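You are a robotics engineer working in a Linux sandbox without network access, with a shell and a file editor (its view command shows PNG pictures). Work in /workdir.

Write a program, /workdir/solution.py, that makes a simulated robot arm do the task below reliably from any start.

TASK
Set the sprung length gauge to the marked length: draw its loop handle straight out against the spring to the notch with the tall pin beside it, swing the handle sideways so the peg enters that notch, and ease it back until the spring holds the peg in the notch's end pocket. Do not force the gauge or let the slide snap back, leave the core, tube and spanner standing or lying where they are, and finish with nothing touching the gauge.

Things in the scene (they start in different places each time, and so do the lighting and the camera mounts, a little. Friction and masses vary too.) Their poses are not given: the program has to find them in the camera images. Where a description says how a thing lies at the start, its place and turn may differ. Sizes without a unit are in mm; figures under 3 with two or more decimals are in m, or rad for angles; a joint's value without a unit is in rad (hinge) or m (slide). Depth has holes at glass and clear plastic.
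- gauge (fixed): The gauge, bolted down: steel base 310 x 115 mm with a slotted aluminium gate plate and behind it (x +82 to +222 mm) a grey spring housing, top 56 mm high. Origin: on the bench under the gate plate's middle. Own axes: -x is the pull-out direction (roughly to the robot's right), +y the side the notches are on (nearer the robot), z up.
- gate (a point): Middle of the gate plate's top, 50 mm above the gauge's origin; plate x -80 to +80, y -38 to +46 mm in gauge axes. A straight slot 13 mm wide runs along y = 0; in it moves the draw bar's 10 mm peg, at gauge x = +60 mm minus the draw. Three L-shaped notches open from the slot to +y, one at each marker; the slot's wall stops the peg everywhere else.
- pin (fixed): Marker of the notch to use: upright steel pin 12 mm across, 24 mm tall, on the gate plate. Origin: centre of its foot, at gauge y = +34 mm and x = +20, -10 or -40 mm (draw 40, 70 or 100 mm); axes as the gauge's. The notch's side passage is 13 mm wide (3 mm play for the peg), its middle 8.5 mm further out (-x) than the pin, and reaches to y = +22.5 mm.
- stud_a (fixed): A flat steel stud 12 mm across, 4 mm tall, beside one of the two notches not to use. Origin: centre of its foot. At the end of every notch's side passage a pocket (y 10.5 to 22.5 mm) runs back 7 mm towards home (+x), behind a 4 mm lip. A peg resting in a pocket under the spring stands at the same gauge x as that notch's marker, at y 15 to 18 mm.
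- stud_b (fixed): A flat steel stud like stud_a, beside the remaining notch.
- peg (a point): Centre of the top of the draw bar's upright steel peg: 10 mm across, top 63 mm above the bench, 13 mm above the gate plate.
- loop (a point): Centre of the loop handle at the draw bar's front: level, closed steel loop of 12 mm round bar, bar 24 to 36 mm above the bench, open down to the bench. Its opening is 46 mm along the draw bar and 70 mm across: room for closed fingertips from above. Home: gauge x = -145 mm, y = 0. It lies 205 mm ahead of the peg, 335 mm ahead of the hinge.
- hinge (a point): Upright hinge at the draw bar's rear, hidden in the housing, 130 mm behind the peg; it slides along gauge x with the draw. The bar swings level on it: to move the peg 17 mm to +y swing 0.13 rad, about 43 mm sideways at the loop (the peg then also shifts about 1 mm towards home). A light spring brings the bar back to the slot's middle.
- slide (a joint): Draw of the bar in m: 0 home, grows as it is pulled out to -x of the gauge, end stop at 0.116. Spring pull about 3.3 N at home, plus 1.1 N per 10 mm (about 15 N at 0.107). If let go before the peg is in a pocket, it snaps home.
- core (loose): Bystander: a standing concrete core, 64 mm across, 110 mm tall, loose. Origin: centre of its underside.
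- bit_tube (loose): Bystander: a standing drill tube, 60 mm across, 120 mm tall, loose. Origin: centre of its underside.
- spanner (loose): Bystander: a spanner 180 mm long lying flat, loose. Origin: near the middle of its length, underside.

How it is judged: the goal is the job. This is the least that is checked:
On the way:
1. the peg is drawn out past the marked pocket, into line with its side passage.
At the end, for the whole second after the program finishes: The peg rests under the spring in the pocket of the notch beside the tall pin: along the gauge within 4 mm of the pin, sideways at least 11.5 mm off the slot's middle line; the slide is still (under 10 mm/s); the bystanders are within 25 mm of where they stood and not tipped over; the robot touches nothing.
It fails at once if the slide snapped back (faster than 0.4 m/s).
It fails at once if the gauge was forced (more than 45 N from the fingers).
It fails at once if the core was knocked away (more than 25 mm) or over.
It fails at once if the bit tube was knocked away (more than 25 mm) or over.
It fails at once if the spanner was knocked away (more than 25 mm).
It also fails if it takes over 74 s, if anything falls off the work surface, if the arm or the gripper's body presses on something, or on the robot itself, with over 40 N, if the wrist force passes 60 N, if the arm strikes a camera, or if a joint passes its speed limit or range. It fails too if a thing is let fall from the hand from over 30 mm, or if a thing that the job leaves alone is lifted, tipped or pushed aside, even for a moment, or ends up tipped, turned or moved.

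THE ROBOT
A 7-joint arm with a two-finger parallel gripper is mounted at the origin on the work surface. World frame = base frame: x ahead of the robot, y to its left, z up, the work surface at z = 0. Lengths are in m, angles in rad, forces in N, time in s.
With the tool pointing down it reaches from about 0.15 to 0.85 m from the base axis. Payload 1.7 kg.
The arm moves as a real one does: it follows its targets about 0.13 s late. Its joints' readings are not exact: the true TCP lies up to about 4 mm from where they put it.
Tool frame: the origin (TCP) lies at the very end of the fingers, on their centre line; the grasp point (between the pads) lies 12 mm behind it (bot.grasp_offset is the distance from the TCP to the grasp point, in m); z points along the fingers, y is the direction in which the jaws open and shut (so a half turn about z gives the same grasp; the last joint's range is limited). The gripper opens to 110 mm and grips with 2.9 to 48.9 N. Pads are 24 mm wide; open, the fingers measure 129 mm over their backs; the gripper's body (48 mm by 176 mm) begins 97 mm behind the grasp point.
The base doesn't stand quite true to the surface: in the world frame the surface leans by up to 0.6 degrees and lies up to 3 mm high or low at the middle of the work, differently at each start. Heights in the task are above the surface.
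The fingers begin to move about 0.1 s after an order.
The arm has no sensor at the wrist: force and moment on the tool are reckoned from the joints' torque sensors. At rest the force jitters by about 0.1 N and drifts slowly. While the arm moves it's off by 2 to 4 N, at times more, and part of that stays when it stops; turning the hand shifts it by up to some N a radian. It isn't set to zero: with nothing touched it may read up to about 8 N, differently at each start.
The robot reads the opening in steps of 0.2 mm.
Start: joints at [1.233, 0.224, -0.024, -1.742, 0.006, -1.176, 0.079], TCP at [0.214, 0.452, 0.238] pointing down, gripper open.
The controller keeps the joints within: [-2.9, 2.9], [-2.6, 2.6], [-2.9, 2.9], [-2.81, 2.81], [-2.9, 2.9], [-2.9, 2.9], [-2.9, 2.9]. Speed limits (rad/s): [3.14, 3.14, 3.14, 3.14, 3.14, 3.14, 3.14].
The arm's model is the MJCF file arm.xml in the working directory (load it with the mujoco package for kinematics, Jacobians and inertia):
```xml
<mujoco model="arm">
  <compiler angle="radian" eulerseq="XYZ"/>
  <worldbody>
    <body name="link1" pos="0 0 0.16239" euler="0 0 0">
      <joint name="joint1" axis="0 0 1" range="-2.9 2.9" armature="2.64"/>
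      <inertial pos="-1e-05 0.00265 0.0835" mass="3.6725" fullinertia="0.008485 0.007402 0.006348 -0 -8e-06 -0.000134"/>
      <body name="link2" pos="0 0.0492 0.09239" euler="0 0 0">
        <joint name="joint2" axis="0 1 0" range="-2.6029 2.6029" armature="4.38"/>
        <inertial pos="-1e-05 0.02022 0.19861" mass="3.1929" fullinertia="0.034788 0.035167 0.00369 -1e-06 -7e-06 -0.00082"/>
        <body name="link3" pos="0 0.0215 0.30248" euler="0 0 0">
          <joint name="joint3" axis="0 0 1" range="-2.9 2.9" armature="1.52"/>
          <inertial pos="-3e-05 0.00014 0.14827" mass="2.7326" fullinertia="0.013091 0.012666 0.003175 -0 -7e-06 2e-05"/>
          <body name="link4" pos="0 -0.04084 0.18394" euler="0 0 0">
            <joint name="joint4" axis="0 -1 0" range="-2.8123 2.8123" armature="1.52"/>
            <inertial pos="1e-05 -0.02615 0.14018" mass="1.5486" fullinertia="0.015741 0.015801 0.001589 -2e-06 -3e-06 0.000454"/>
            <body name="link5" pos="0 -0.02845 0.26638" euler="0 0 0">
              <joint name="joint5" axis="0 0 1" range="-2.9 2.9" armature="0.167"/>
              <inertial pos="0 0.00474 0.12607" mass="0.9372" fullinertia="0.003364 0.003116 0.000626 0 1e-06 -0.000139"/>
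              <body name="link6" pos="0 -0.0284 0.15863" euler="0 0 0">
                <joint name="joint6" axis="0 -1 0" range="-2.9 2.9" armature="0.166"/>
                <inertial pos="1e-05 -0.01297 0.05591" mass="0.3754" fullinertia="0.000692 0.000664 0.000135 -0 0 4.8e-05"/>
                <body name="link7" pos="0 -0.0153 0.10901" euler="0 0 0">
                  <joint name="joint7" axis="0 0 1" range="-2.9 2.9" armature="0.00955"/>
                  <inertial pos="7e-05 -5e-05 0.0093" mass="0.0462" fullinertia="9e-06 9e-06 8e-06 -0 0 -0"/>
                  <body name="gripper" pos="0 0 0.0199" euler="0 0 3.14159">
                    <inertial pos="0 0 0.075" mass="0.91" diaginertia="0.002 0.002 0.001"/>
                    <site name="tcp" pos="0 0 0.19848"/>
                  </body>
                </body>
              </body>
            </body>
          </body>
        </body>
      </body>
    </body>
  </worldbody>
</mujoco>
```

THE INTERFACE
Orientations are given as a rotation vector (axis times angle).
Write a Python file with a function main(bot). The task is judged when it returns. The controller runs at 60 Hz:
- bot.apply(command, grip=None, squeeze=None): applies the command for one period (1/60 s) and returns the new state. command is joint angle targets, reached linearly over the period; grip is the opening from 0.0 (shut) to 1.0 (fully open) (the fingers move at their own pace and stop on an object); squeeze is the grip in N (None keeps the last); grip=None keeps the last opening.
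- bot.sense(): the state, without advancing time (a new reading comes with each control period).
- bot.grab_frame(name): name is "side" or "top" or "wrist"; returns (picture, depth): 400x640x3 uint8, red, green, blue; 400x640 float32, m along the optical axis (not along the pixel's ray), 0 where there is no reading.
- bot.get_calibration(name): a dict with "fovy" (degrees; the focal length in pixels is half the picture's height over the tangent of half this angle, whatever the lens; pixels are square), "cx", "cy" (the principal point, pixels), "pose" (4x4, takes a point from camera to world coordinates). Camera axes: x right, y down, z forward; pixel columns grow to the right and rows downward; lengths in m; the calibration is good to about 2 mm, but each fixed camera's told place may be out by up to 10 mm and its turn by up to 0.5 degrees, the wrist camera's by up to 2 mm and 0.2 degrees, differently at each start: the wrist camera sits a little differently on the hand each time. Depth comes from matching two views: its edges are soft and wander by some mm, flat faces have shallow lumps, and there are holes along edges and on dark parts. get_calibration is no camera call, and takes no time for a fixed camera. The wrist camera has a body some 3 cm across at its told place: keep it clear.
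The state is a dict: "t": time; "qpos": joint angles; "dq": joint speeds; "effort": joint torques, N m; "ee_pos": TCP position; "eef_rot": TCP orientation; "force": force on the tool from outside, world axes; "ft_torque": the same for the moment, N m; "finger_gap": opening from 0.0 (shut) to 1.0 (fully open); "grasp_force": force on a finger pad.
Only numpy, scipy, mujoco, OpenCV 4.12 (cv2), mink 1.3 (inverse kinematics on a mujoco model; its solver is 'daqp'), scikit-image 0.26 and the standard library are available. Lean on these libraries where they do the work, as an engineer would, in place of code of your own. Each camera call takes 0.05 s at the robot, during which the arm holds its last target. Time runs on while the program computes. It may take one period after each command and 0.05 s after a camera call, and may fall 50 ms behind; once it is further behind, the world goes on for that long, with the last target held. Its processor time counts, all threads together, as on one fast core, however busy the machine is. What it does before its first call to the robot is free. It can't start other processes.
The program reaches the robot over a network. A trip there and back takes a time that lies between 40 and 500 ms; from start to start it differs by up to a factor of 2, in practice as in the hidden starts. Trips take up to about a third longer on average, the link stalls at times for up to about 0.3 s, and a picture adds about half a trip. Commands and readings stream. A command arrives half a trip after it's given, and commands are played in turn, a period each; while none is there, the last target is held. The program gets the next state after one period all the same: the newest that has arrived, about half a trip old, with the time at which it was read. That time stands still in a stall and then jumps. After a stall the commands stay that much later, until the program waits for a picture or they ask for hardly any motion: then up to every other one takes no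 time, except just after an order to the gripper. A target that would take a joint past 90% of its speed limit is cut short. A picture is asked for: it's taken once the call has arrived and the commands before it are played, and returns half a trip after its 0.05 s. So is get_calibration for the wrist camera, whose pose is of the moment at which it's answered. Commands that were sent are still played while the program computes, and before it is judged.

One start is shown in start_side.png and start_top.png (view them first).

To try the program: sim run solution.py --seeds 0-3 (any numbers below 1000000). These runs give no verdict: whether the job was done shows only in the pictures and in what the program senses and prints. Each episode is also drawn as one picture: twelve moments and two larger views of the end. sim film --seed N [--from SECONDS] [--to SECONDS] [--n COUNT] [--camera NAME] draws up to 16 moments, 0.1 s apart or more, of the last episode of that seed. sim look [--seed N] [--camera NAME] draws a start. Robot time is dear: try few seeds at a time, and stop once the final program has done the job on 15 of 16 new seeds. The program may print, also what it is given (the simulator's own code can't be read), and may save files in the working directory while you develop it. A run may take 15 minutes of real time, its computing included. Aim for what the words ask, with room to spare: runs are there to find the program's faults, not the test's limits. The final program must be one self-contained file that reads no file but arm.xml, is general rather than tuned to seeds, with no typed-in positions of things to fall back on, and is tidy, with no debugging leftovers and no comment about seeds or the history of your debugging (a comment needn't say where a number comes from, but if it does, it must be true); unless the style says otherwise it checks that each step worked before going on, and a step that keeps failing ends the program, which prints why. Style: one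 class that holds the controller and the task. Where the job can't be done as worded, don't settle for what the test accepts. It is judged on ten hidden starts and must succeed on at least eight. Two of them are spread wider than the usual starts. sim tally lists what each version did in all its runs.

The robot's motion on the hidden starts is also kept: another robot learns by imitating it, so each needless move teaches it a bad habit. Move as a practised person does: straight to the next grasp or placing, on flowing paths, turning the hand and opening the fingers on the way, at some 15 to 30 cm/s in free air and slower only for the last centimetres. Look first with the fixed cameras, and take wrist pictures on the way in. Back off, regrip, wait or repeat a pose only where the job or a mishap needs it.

View /workdir/start_side.png

View /workdir/start_top.png

```bash
cd /workdir; ls -la; cat arm.xml | head -5; sim --help; sim run --help; sim look --help; nproc
```

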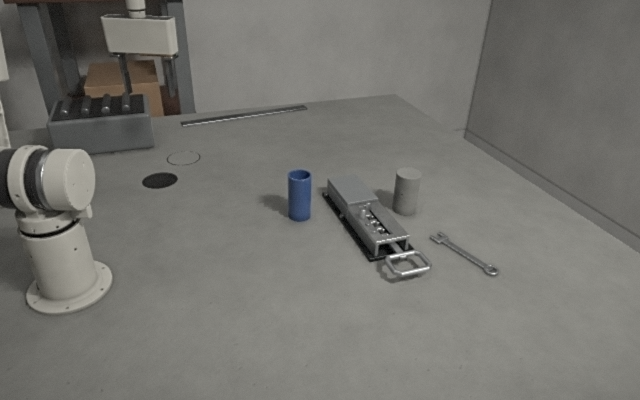

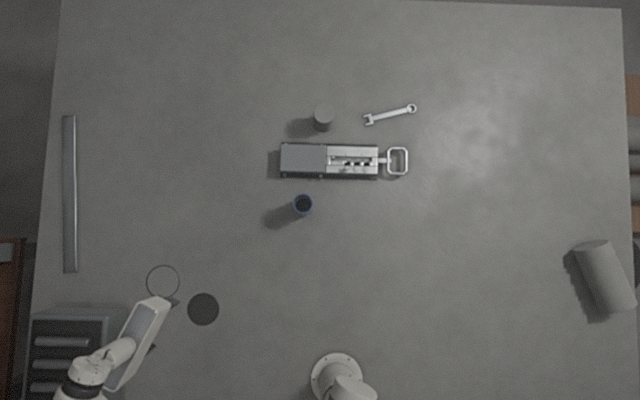

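```text
total 620
drwxr-xr-x  3 agent agent   4096 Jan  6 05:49 .
drwxr-xr-x 23 root  root    4096 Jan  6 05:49 ..
-rw-r--r--  1 agent agent   2395 Jan  1  1970 arm.xml
drwxr-xr-x  2 agent agent   4096 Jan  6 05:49 pics
-rw-r--r--  1 agent agent 294259 Jan  1  1970 start_side.png
-rw-r--r--  1 agent agent 323567 Jan  1  1970 start_top.png
<mujoco model="arm">
  <compiler angle="radian" eulerseq="XYZ"/>
  <worldbody>
    <body name="link1" pos="0 0 0.16239" euler="0 0 0">
      <joint name="joint1" axis="0 0 1" range="-2.9 2.9" armature="2.64"/>
usage: sim [-h] {run,look,film,tally} ...

positional arguments:
  {run,look,film,tally}

options:
  -h, --help            show this help message and exit
usage: sim run [-h] [--seeds SEEDS] [--film] program

positional arguments:
  program

options:
  -h, --help     show this help message and exit
  --seeds SEEDS
  --film
usage: sim look [-h] [--seed SEED] [--camera CAMERA]

options:
  -h, --help       show this help message and exit
  --seed SEED
  --camera CAMERA
4
```

```bash
cd /workdir; mkdir -p dev; cat > dev/grab.py <<'E'
import numpy as np, pickle, time
def main(bot):
    s=bot.sense(); print(s, bot.grasp_offset)
    d={'s':s}
    for n in ['top','side','wrist']:
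        d[n]=bot.grab_frame(n)+(bot.get_calibration(n),)
        print(n,d[n][2],bot.sense()['t'])
    pickle.dump(d,open('dev/g_%d.pkl'%(time.time()*1000),'wb'))
E
sim run dev/grab.py --seeds 0-3; ls dev pics; sim film --help
```

```text
seed 0: ran (2.7 s)
  peaks (forces smoothed over 0.04 s; joint_speed as a share of its limit): {'wrist_N': 0.02, 'joint_speed': 0.0}
  printed:
    {'t': 0.0, 'qpos': array([ 1.23269575,  0.2236061 , -0.02384213, -1.74298275,  0.00580566,
           -1.17577592,  0.07921   ]), 'dq': array([-1.72332826e-03, -8.05475592e-04, -1.55943249e-03, -1.45132714e-05,
            5.98733951e-04,  2.57350054e-03,  5.41311707e-05]), 'effort': array([  0.53715519, -22.65185404,  -0.4040866 ,  10.50653971,
            -0.18286128,  -0.59505988,  -0.10261669]), 'ee_pos': array([0.21408826, 0.45149336, 0.23823168]), 'eef_rot': array([ 2.65472520e+00,  1.67920703e+00, -9.52230905e-04]), 'force': array([ 1.81762934,  1.68956258, -2.71494371]), 'ft_torque': array([ 0.19750931, -0.40923712, -0.12372724]), 'grasp_force': 0.0, 'finger_gap': 0.9995015406924054} 0.0115
    top {'fovy': 55.14611964163597, 'cx': 317.76709845958766, 'cy': 197.00661803226072, 'pose': array([[-0.01017809, -0.99286759,  0.11878703,  0.42717747],
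           [-0.99994057,  0.01056999,  0.00266958,  0.07096604],
           [-0.00390612, -0.1187528 , -0.99291617,  1.20427089],
           [ 0.        ,  0.        ,  0.        ,  1.        ]])} 0.275
    side {'fovy': 46.520386245067556, 'cx': 312.6484521211693, 'cy': 200.68345670131112, 'pose': array([[ 0.94526093, -0.16264511,  0.2828928 ,  0.23887385],
           [-0.32630614, -0.47767742,  0.81568902, -0.85523631],
           [ 0.00246367, -0.86334863, -0.5046019 ,  0.64286753],
           [ 0.        ,  0.        ,  0.        ,  1.        ]])} 0.675
    wrist {'fovy': 48.545557981226466, 'cx': 313.1352560005608, 'cy': 202.07583582420133, 'pose': array([[ 9.03105448e-01, -4.17867107e-01, -9.89324548e-02,
             2.32676041e-01],
           [-4.29418709e-01, -8.78622951e-01, -2.08857085e-01,
             5.18149460e-01],
           [ 3.50180611e-04,  2.31103418e-01, -9.72929128e-01,
             4.16367679e-01],
           [ 0.00000000e+00,  0.00000000e+00,  0.00000000e+00,
             1.00000000e+00]])} 1.2917
seed 1: ran (2.27 s)
  peaks (forces smoothed over 0.04 s; joint_speed as a share of its limit): {'wrist_N': 0.02, 'joint_speed': 0.0}
  printed:
    {'t': 0.0, 'qpos': array([ 1.23270763,  0.22427014, -0.0238485 , -1.74298968,  0.00580958,
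           -1.17576414,  0.07919737]), 'dq': array([-1.39339825e-03, -5.72773816e-05,  1.95427109e-03,  9.17237117e-04,
            9.18621590e-04,  1.82423203e-03,  9.03646005e-04]), 'effort': array([ 4.85143783e-01, -1.83033074e+01, -1.55625471e-02,  1.17290024e+01,
           -5.15707127e-01,  5.35587343e-01, -1.29619100e-01]), 'ee_pos': array([0.21408095, 0.45148445, 0.23789899]), 'eef_rot': array([ 2.65436690e+00,  1.67901145e+00, -1.76625934e-03]), 'force': array([-0.24677439, -2.89688032, -0.73478713]), 'ft_torque': array([-0.11450108,  0.03712232, -0.14314967]), 'grasp_force': 0.0, 'finger_gap': 0.9995015406924054} 0.0115
    top {'fovy': 55.14611964163597, 'cx': 317.76709845958766, 'cy': 197.00661803226072, 'pose': array([[-0.01994122, -0.99254248,  0.12025711,  0.41462236],
           [-0.99978749,  0.02042514,  0.0027926 ,  0.09042042],
           [-0.00522805, -0.12017587, -0.99273885,  1.22058184],
           [ 0.        ,  0.        ,  0.        ,  1.        ]])} 0.2
    side {'fovy': 46.520386245067556, 'cx': 312.6484521211693, 'cy': 200.68345670131112, 'pose': array([[ 0.93819508, -0.20700474,  0.27737885,  0.24392309],
           [-0.34457765, -0.48339578,  0.80473273, -0.83736788],
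           [-0.03249972, -0.85057484, -0.52484875,  0.66322353],
           [ 0.        ,  0.        ,  0.        ,  1.        ]])} 0.475
    wrist {'fovy': 48.545557981226466, 'cx': 313.1352560005608, 'cy': 202.07583582420133, 'pose': array([[ 9.03108714e-01, -4.17808388e-01, -9.91504022e-02,
             2.32706642e-01],
           [-4.29411779e-01, -8.78479334e-01, -2.09474540e-01,
             5.18252492e-01],
           [ 4.18640627e-04,  2.31754633e-01, -9.72774185e-01,
             4.15990850e-01],
           [ 0.00000000e+00,  0.00000000e+00,  0.00000000e+00,
             1.00000000e+00]])} 0.8917
seed 2: ran (2.29 s)
  peaks (forces smoothed over 0.04 s; joint_speed as a share of its limit): {'wrist_N': 0.02, 'joint_speed': 0.0}
  printed:
    {'t': 0.0, 'qpos': array([ 1.23270923,  0.22361173, -0.02384761, -1.74245198,  0.00580028,
           -1.17575459,  0.07920162]), 'dq': array([ 1.01489625e-03,  3.75137493e-04,  8.66270680e-04, -9.57251723e-04,
            8.44433057e-04, -1.15412853e-04, -5.27150659e-05]), 'effort': array([-5.76679455e-02, -2.25538836e+01, -9.28402732e-01,  1.28173743e+01,
           -7.82486007e-01, -4.61213145e-03, -1.19528566e-02]), 'ee_pos': array([0.21417966, 0.45174502, 0.23843728]), 'eef_rot': array([ 2.65498086e+00,  1.67940854e+00, -2.60609924e-04]), 'force': array([-0.15202715, -0.04643048, -2.67217592]), 'ft_torque': array([ 0.10859387,  0.17482824, -0.01220256]), 'grasp_force': 0.0, 'finger_gap': 0.9995015406924054} 0.0115
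    top {'fovy': 55.14611964163597, 'cx': 317.76709845958766, 'cy': 197.00661803226072, 'pose': array([[ 0.0138326 , -0.99176428,  0.12732742,  0.41729077],
           [-0.99972962, -0.01609792, -0.01677945,  0.09626779],
           [ 0.01869096, -0.12706089, -0.9917188 ,  1.22856685],
           [ 0.        ,  0.        ,  0.        ,  1.        ]])} 0.2
    side {'fovy': 46.520386245067556, 'cx': 312.6484521211693, 'cy': 200.68345670131112, 'pose': array([[ 0.93906002, -0.17256053,  0.2973031 ,  0.23463091],
           [-0.34353964, -0.50158768,  0.79397123, -0.83604412],
           [ 0.01211547, -0.84772204, -0.53030232,  0.67518885],
           [ 0.        ,  0.        ,  0.        ,  1.        ]])} 0.4833
    wrist {'fovy': 48.545557981226466, 'cx': 313.1352560005608, 'cy': 202.07583582420133, 'pose': array([[ 9.03105957e-01, -4.17913454e-01, -9.87318387e-02,
             2.32738015e-01],
           [-4.29417674e-01, -8.78748879e-01, -2.08328750e-01,
             5.18318459e-01],
           [ 3.02894666e-04,  2.30540131e-01, -9.73062771e-01,
             4.16638972e-01],
           [ 0.00000000e+00,  0.00000000e+00,  0.00000000e+00,
             1.00000000e+00]])} 0.9167
seed 3: ran (2.59 s)
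  peaks (forces smoothed over 0.04 s; joint_speed as a share of its limit): {'wrist_N': 0.03, 'joint_speed': 0.0}
  printed:
    {'t': 0.0, 'qpos': array([ 1.23269594,  0.22361088, -0.02386086, -1.7429837 ,  0.00581115,
           -1.17576133,  0.07920363]), 'dq': array([ 0.00021992,  0.00066109, -0.00056906, -0.00169738,  0.0003788 ,
           -0.00034639, -0.00052994]), 'effort': array([ 5.44825531e-01, -2.04290258e+01, -3.45520981e-01,  9.20135230e+00,
           -2.09132289e-01, -2.70883159e-01,  2.47657671e-03]), 'ee_pos': array([0.21409598, 0.4514927 , 0.23822921]), 'eef_rot': array([ 2.65474190e+00,  1.67919189e+00, -9.41717435e-04]), 'force': array([1.18851649, 0.847711  , 1.77609416]), 'ft_torque': array([ 0.10977022, -0.12466407, -0.02408754]), 'grasp_force': 0.0, 'finger_gap': 0.9995015406924054} 0.0115
    top {'fovy': 55.14611964163597, 'cx': 317.76709845958766, 'cy': 197.00661803226072, 'pose': array([[ 0.02355156, -0.99435067,  0.10349914,  0.41983347],
           [-0.99968777, -0.02255973,  0.01074328,  0.0847113 ],
           [-0.00834768, -0.10371984, -0.99457152,  1.22574667],
           [ 0.        ,  0.        ,  0.        ,  1.        ]])} 0.2583
    side {'fovy': 46.520386245067556, 'cx': 312.6484521211693, 'cy': 200.68345670131112, 'pose': array([[ 0.93969054, -0.15715398,  0.30378334,  0.21183317],
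           [-0.34139063, -0.48507435,  0.80508093, -0.82580692],
           [ 0.02083583, -0.86023572, -0.50947068,  0.6396112 ],
           [ 0.        ,  0.        ,  0.        ,  1.        ]])} 0.625
    wrist {'fovy': 48.545557981226466, 'cx': 313.1352560005608, 'cy': 202.07583582420133, 'pose': array([[ 9.03099762e-01, -4.17880115e-01, -9.89294147e-02,
             2.32683479e-01],
           [-4.29430661e-01, -8.78617191e-01, -2.08856744e-01,
             5.18145223e-01],
           [ 3.55995708e-04,  2.31101799e-01, -9.72929510e-01,
             4.16369107e-01],
           [ 0.00000000e+00,  0.00000000e+00,  0.00000000e+00,
             1.00000000e+00]])} 1.1917
4 run
dev:
g_1799214575676.pkl
g_1799214575781.pkl
g_1799214576083.pkl
g_1799214576258.pkl
grab.py

pics:
usage: sim film [-h] [--seed SEED] [--from START] [--to STOP] [--n N]
                [--camera CAMERA]

options:
  -h, --help       show this help message and exit
  --seed SEED
  --from START
  --to STOP
  --n N
  --camera CAMERA
```

```bash
cd /workdir; cat > dev/v.py <<'E'
import numpy as np,pickle,glob,cv2
from scipy.spatial.transform import Rotation as R
def cloud(dep,c):
    f=200/np.tan(np.radians(c['fovy'])/2); v,u=np.mgrid[:400,:640]
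    P=np.stack([(u-c['cx'])/f*dep,(v-c['cy'])/f*dep,dep],-1)
    return P@c['pose'][:3,:3].T+c['pose'][:3,3]
if __name__=='__main__':
  rows=[]
  for fn in sorted(glob.glob('dev/g_*.pkl')):
    d=pickle.load(open(fn,'rb'))
    im,dep,c=d['top']; P=cloud(dep,c)
    h=cv2.applyColorMap(np.clip((P[...,2]+.02)/.1*255,0,255).astype('u1'),cv2.COLORMAP_TURBO); h[dep==0]=0
    f=lambda a:cv2.resize(a[70:250,220:460],None,fx=2.5,fy=2.5,interpolation=cv2.INTER_CUBIC)
    s=d['side'][0][130:310,270:510,::-1]
    rows.append(np.hstack([f(im[...,::-1]),f(h),cv2.resize(s,None,fx=2.5,fy=2.5)]))
    T=np.eye(4);T[:3,:3]=R.from_rotvec(d['s']['eef_rot']).as_matrix();T[:3,3]=d['s']['ee_pos']
    print(np.round(np.linalg.inv(T)@d['wrist'][2]['pose'],4))
  print(T)
  cv2.imwrite('dev/a.png',np.vstack(rows)); cv2.imwrite('dev/w.png',d['wrist'][0][...,::-1])
E
python3 dev/v.py
```

View /workdir/dev/a.png

View /workdir/dev/w.png

```text
[[-1.100e-03 -9.731e-01 -2.304e-01  6.810e-02]
 [ 1.000e+00 -1.100e-03  1.000e-04 -1.180e-02]
 [-4.000e-04 -2.304e-01  9.731e-01 -1.782e-01]
 [ 0.000e+00  0.000e+00  0.000e+00  1.000e+00]]
[[-1.100e-03 -9.731e-01 -2.304e-01  6.810e-02]
 [ 1.000e+00 -1.100e-03  1.000e-04 -1.180e-02]
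 [-4.000e-04 -2.304e-01  9.731e-01 -1.782e-01]
 [ 0.000e+00  0.000e+00  0.000e+00  1.000e+00]]
[[-1.100e-03 -9.731e-01 -2.304e-01  6.810e-02]
 [ 1.000e+00 -1.100e-03  1.000e-04 -1.180e-02]
 [-4.000e-04 -2.304e-01  9.731e-01 -1.782e-01]
 [ 0.000e+00  0.000e+00  0.000e+00  1.000e+00]]
[[-1.100e-03 -9.731e-01 -2.304e-01  6.810e-02]
 [ 1.000e+00 -1.100e-03  1.000e-04 -1.180e-02]
 [-4.000e-04 -2.304e-01  9.731e-01 -1.782e-01]
 [ 0.000e+00  0.000e+00  0.000e+00  1.000e+00]]
[[ 4.28468542e-01  9.03556644e-01 -3.16572029e-04  2.14088261e-01]
 [ 9.03556422e-01 -4.28468658e-01 -6.33662086e-04  4.51493361e-01]
 [-7.08190780e-04 -1.45364201e-05 -9.99999749e-01  2.38231676e-01]
 [ 0.00000000e+00  0.00000000e+00  0.00000000e+00  1.00000000e+00]]
```

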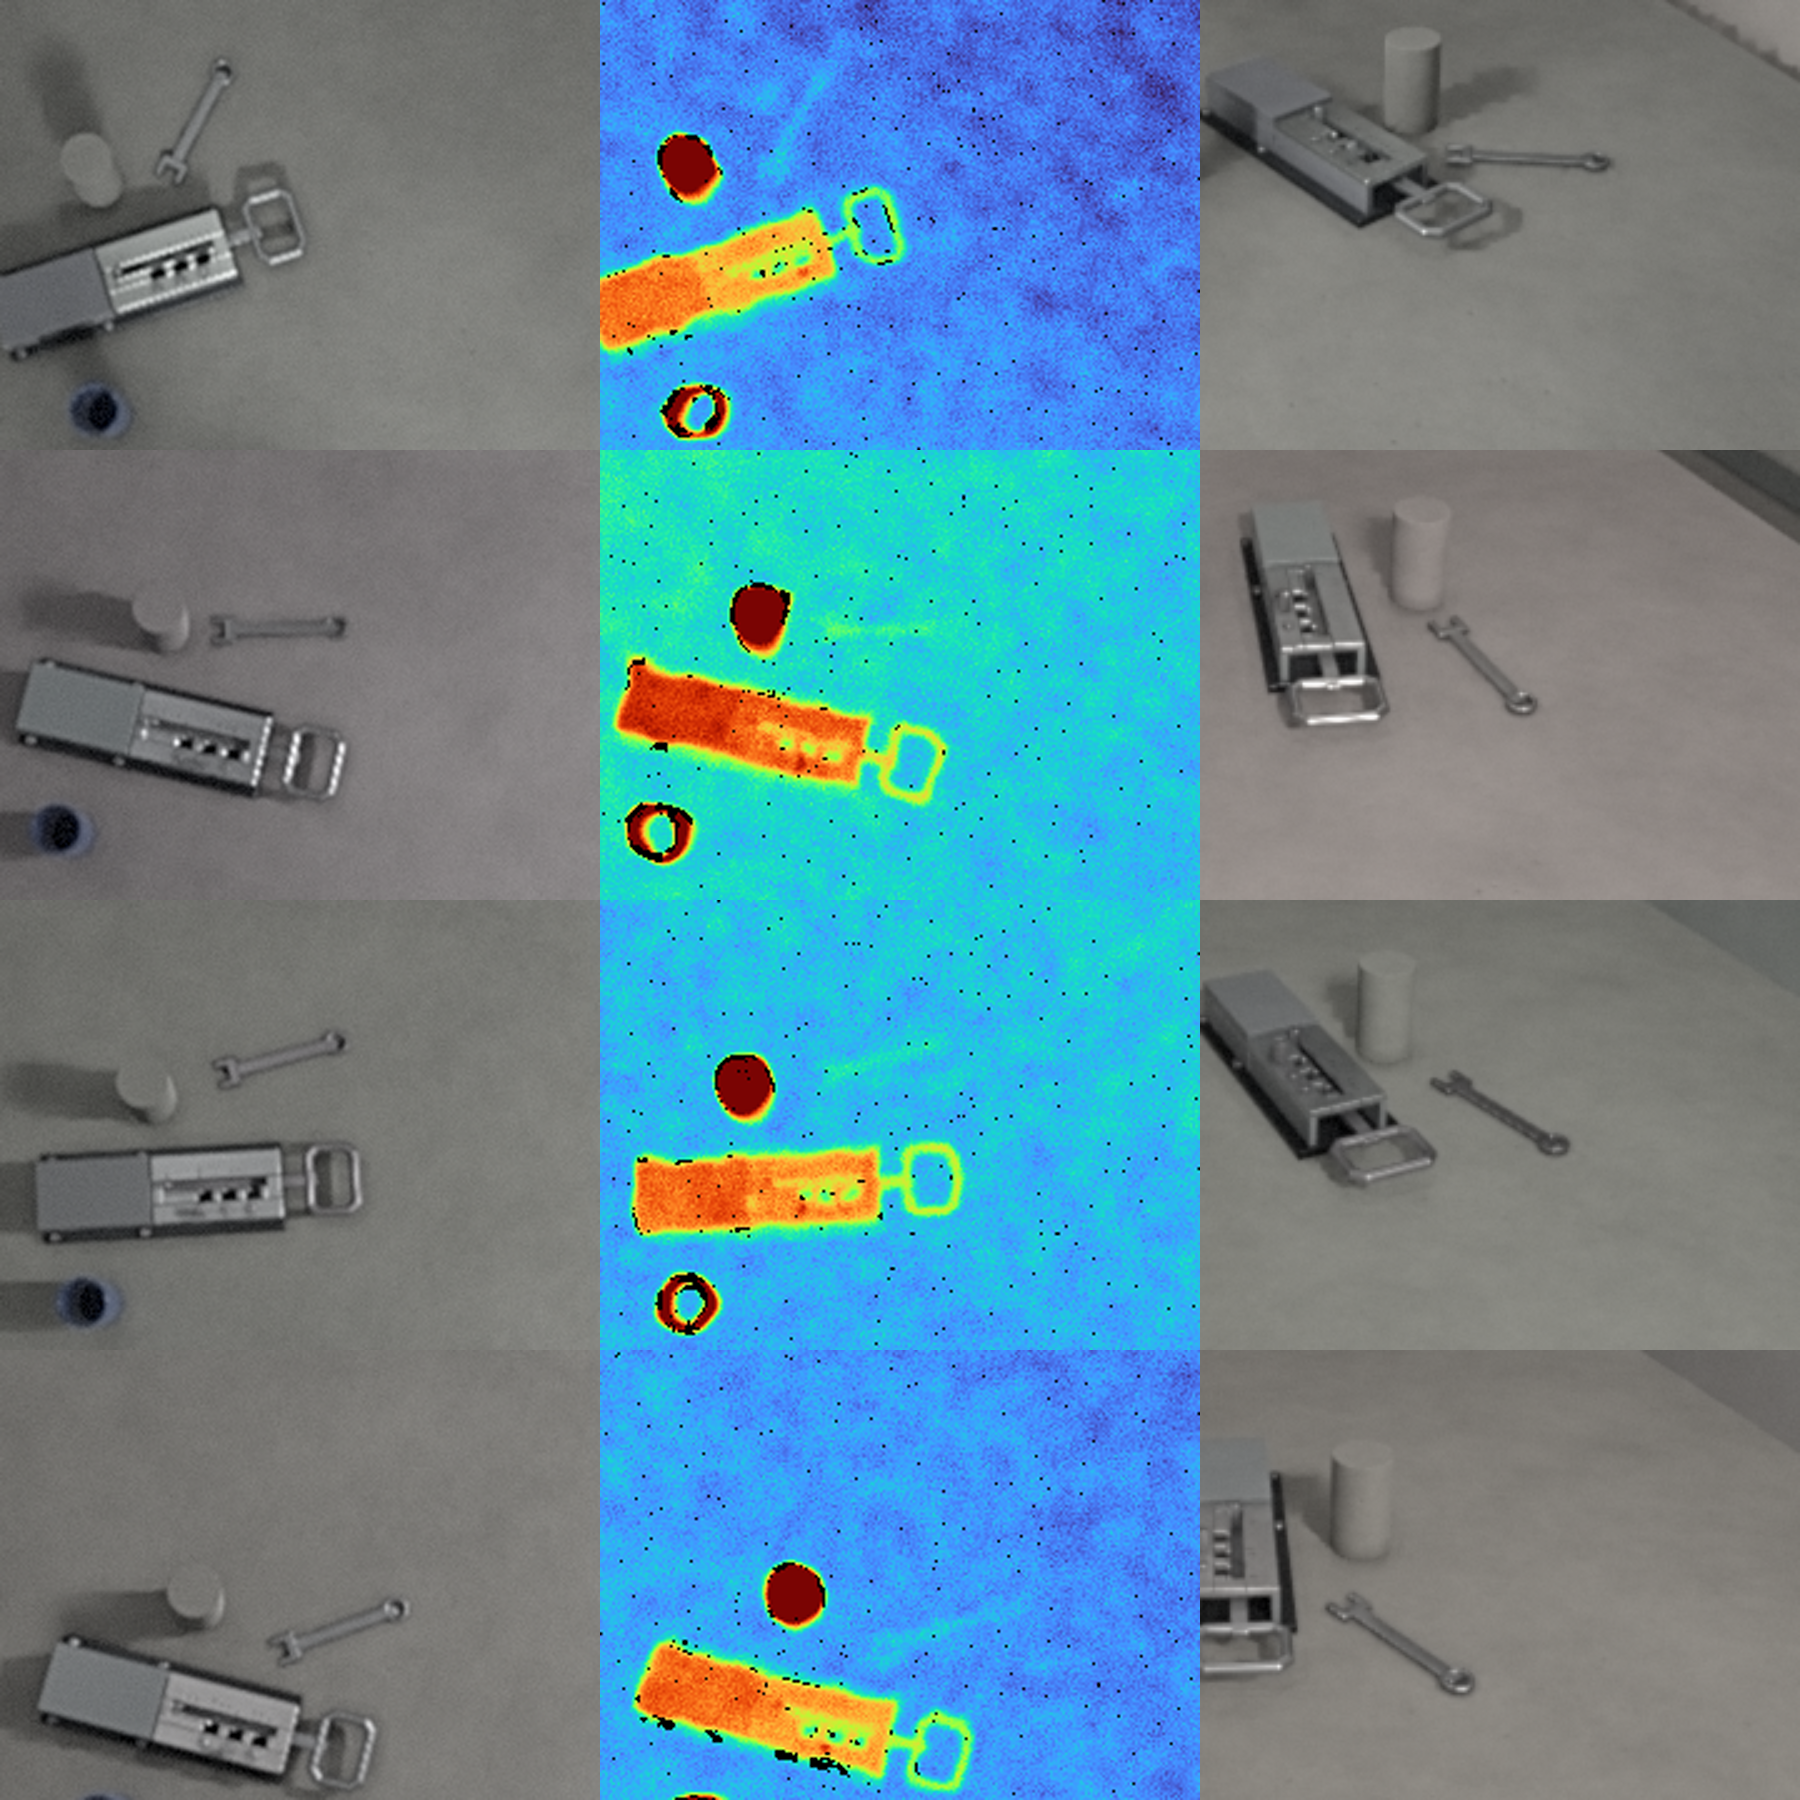

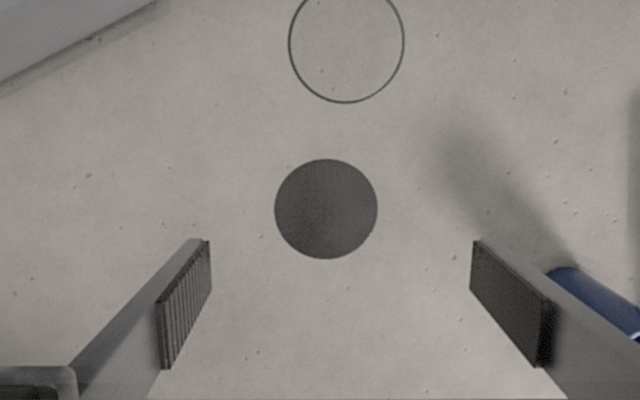

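```bash
cd /workdir; cat > dev/base.py <<'E'
import numpy as np, cv2, mujoco, mink, pickle, time
from scipy.spatial.transform import Rotation as R
DT=1/60
def cloud(dep,c):
    f=200/np.tan(np.radians(c['fovy'])/2); v,u=np.mgrid[:400,:640]
    P=np.stack([(u-c['cx'])/f*dep,(v-c['cy'])/f*dep,dep],-1)
    return P@c['pose'][:3,:3].T+c['pose'][:3,3]
def coarse(dep,c):
    P=cloud(dep,c); ok=(dep>0)&(np.hypot(P[...,0],P[...,1])<.95)&(P[...,0]>.15)
    Q=P[ok][::7]; k=abs(Q[:,2])<.03
    for tol in(.012,.006,.005):
        A=np.c_[Q[:,:2],np.ones(len(Q))]; pl=np.linalg.lstsq(A[k],Q[k,2],rcond=None)[0]; k=abs(A@pl-Q[:,2])<tol
    H=P[...,2]-P[...,:2]@pl[:2]-pl[2]
    m=(ok&(H>.04)&(H<.07)).astype('u1'); m=cv2.morphologyEx(m,cv2.MORPH_CLOSE,np.ones((3,3)));m=cv2.morphologyEx(m,cv2.MORPH_OPEN,np.ones((5,5)))
    n,lab=cv2.connectedComponents(m); best=None
    for i in range(1,n):
        p=P[(lab==i)&ok][:,:2].astype('f4')
        if len(p)<200: continue
        ctr,(a,b),ang=cv2.minAreaRect(p); ang=np.radians(ang)
        if a<b:a,b,ang=b,a,ang+np.pi/2
        e=abs(a-.302)+abs(b-.084)
        if best is None or e<best[0]:best=(e,np.array(ctr),ang,a,b)
    e,ctr,ang,a,b=best
    if np.sin(ang)<0: ang+=np.pi
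    ex=np.array([np.cos(ang),np.sin(ang)]);ey=np.array([-ex[1],ex[0]])
    print('coarse',best,pl)
    return ctr-.071*ex-.004*ey,ang
class Arm:
    def __init__(s,bot):
        s.bot=bot; s.m=mujoco.MjModel.from_xml_path('arm.xml'); s.c=mink.Configuration(s.m)
        s.t=mink.FrameTask('tcp','site',1.,1.,lm_damping=1e-3); s.p=mink.PostureTask(s.m,[0,0,.03,0,.03,0,0])
        s.st=bot.sense(); s.c.update(s.st['qpos']); s.p.set_target(s.st['qpos']); s.log=[]
        Rm=R.from_rotvec(s.st['eef_rot']).as_matrix(); s.x=np.r_[s.st['ee_pos'],np.arctan2(Rm[1,0],Rm[0,0])]; s.pics=[]
    def step(s,x,grip=None):
        c,n=np.cos(x[3]),np.sin(x[3]); T=np.eye(4);T[:3,:3]=[[c,n,0],[n,-c,0],[0,0,-1]];T[:3,3]=x[:3]
        s.t.set_target(mink.SE3.from_matrix(T))
        for _ in range(2): s.c.integrate_inplace(mink.solve_ik(s.c,[s.t,s.p],DT,'daqp',1e-6),DT)
        s.st=s.bot.apply(s.c.q.copy(),grip); s.x=np.array(x); s.log.append((s.x,s.st))
    def move(s,x,T,grip=None):
        a=s.x.copy(); n=int(T/DT)
        for i in range(1,n+1):
            u=i/n; s.step(a+(np.array(x)-a)*u**3*(10-15*u+6*u*u),grip if i==1 else None)
    def pic(s,hold=.25):
        for _ in range(int(hold/DT)): s.step(s.x)
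        im,d=s.bot.grab_frame('wrist'); st=s.bot.sense(); c=s.bot.get_calibration('wrist'); s.pics.append((im,d,c,st,s.x.copy(),len(s.log)))
E
cat dev/base.py > dev/e1.py; cat >> dev/e1.py <<'E'
def main(bot):
    a=Arm(bot); top=bot.grab_frame('top')+(bot.get_calibration('top'),)
    o,ang=coarse(top[1],top[2]); ex=np.array([np.cos(ang),np.sin(ang)])
    a.pic(0)
    a.move([*(o-.06*ex),.17,ang],3,0.0); a.pic()
    a.move([*(o-.06*ex),.11,ang],1,0.3); a.pic(.5)
    a.move([*(o-.145*ex),.06,ang],1); a.pic()
    a.move([*(o-.145*ex),.05,ang],1,0.); a.pic()
    pickle.dump(dict(top=top,o=o,ang=ang,pics=a.pics,log=a.log),open('dev/e1_%.0f.pkl'%(o[0]*1e4),'wb'))
E
sim run dev/e1.py --seeds 0-1
cat > dev/v2.py <<'E'
import sys;sys.path.insert(0,'dev')
from base import *
d=pickle.load(open(sys.argv[1],'rb'));rows=[]
for im,dep,c,st,x,_ in d['pics'][int(sys.argv[2]):]:
    P=cloud(dep,c);h=cv2.applyColorMap(np.clip((P[...,2]+.01)/.09*255,0,255).astype('u1'),cv2.COLORMAP_TURBO); h[dep==0]=0
    rows.append(np.hstack([im[...,::-1],h])); print(st['ee_pos']-x[:3],st['finger_gap'])
cv2.imwrite('dev/a.png',np.vstack(rows))
E
python3 dev/v2.py $(ls dev/e1_*|head -1) 1
```

View /workdir/dev/a.png

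```text
seed 0: ran (12.07 s)
  peaks (forces smoothed over 0.04 s; joint_speed as a share of its limit): {'wrist_N': 0.54, 'joint_speed': 0.26}
  printed:
    coarse (0.008427768886089329, array([0.51862186, 0.17163083]), np.float64(1.2974454777675284), 0.30656594038009644, 0.08786182850599289) [-0.00176238  0.00739309  0.00127231]
seed 1: ran (10.97 s)
  peaks (forces smoothed over 0.04 s; joint_speed as a share of its limit): {'wrist_N': 0.55, 'joint_speed': 0.35}
  printed:
    coarse (0.010965213119983677, array([0.60974419, 0.25890094]), np.float64(1.8490666835011567), 0.3038133382797241, 0.09315187484025955) [-0.01107283  0.00756121  0.00419949]
seed 0 drawn, picture: /workdir/pics/film_6_0.png
seed 1 drawn, picture: /workdir/pics/film_6_1.png
2 run
[-6.28826657e-05  1.11254991e-04  4.17262876e-05] 0.004377379010331702
[ 6.28817258e-05 -2.44935368e-06  1.33604065e-04] 0.3005800253761102
[1.50705216e-04 2.85987529e-04 7.25693940e-05] 0.3005800253761102
[ 8.10448208e-06 -1.54966414e-04  5.25745819e-05] 0.004377379010331702
```

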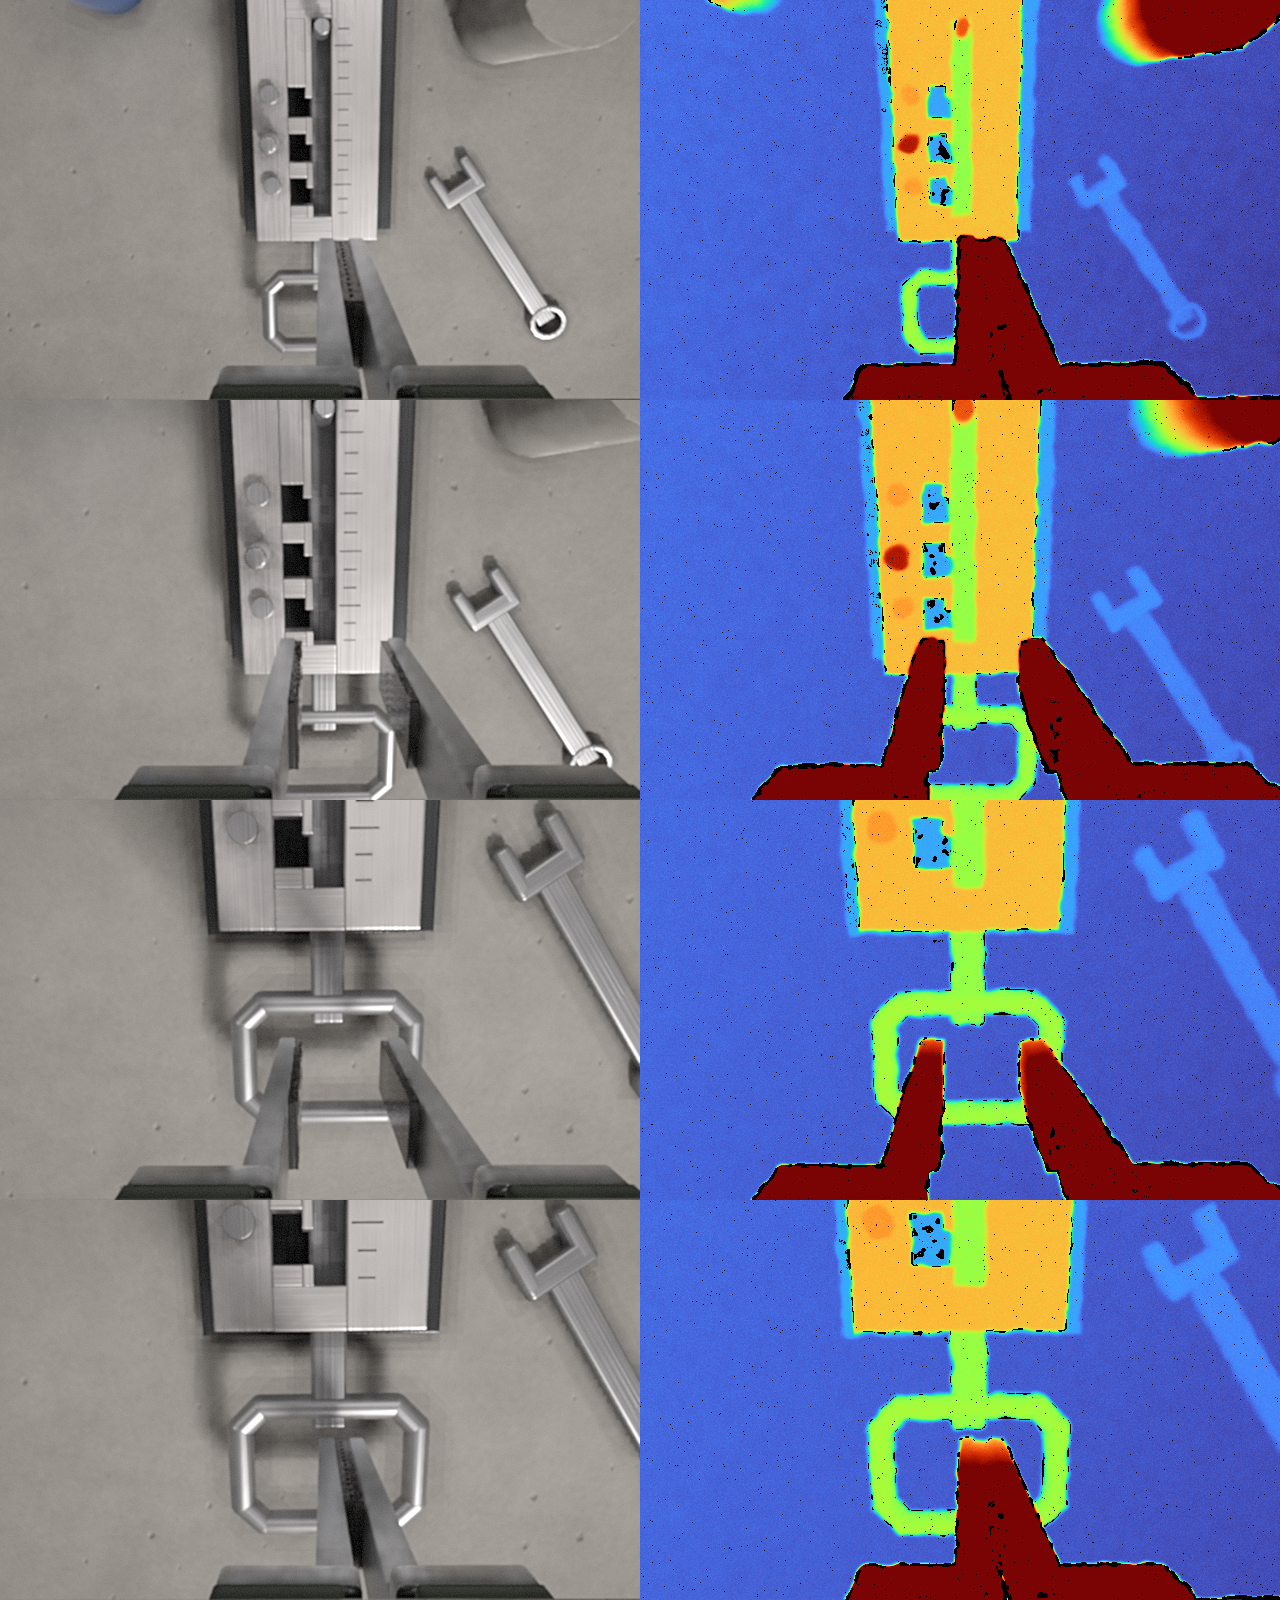

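```bash
cd /workdir; cat > dev/v3.py <<'E'
import sys,glob;sys.path.insert(0,'dev')
from base import *
import matplotlib; matplotlib.use('Agg'); import matplotlib.pyplot as plt
fig,ax=plt.subplots(2,3,figsize=(21,13))
for r,fn in enumerate(sorted(glob.glob('dev/e1_*'))):
    d=pickle.load(open(fn,'rb'));o,ang=d['o'],d['ang'];Rg=R.from_euler('z',ang).as_matrix()
    im,dep,c,st,x,_=d['pics'][4];P=((cloud(dep,c)[dep>0]-np.r_[o,0])@Rg)*1e3
    k=(P[:,2]>15)&(P[:,2]<58)&(abs(P[:,1])<60);ax[r,0].scatter(P[k,0],P[k,1],c=P[k,2],s=2,cmap='turbo');ax[r,0].set_aspect(1);ax[r,0].grid()
    for i,col in((0,'r'),(1,'g'),(2,'b')):
        im,dep,c,st,x,_=d['pics'][i];T=(cloud(dep,c)[dep>0]-st['ee_pos'])@R.from_rotvec(st['eef_rot']).as_matrix()*1e3
        k=(T[:,2]<10)&(T[:,2]>-70)&(abs(T[:,0])<25)
        if i: ax[r,1].scatter(T[k,0],-T[k,2],c=col,s=.3)
        ax[r,2].scatter(T[k,1],-T[k,2],c=col,s=.3)
    for j in(1,2):ax[r,j].grid();ax[r,j].set_aspect(1)
plt.tight_layout();plt.savefig('dev/a.png',dpi=85)
E
python3 dev/v3.py
```

View /workdir/dev/a.png

```text
Traceback (most recent call last):
  File "/workdir/dev/v3.py", line 3, in <module>
    import matplotlib; matplotlib.use('Agg'); import matplotlib.pyplot as plt
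    ^^^^^^^^^^^^^^^^^
ModuleNotFoundError: No module named 'matplotlib'
```

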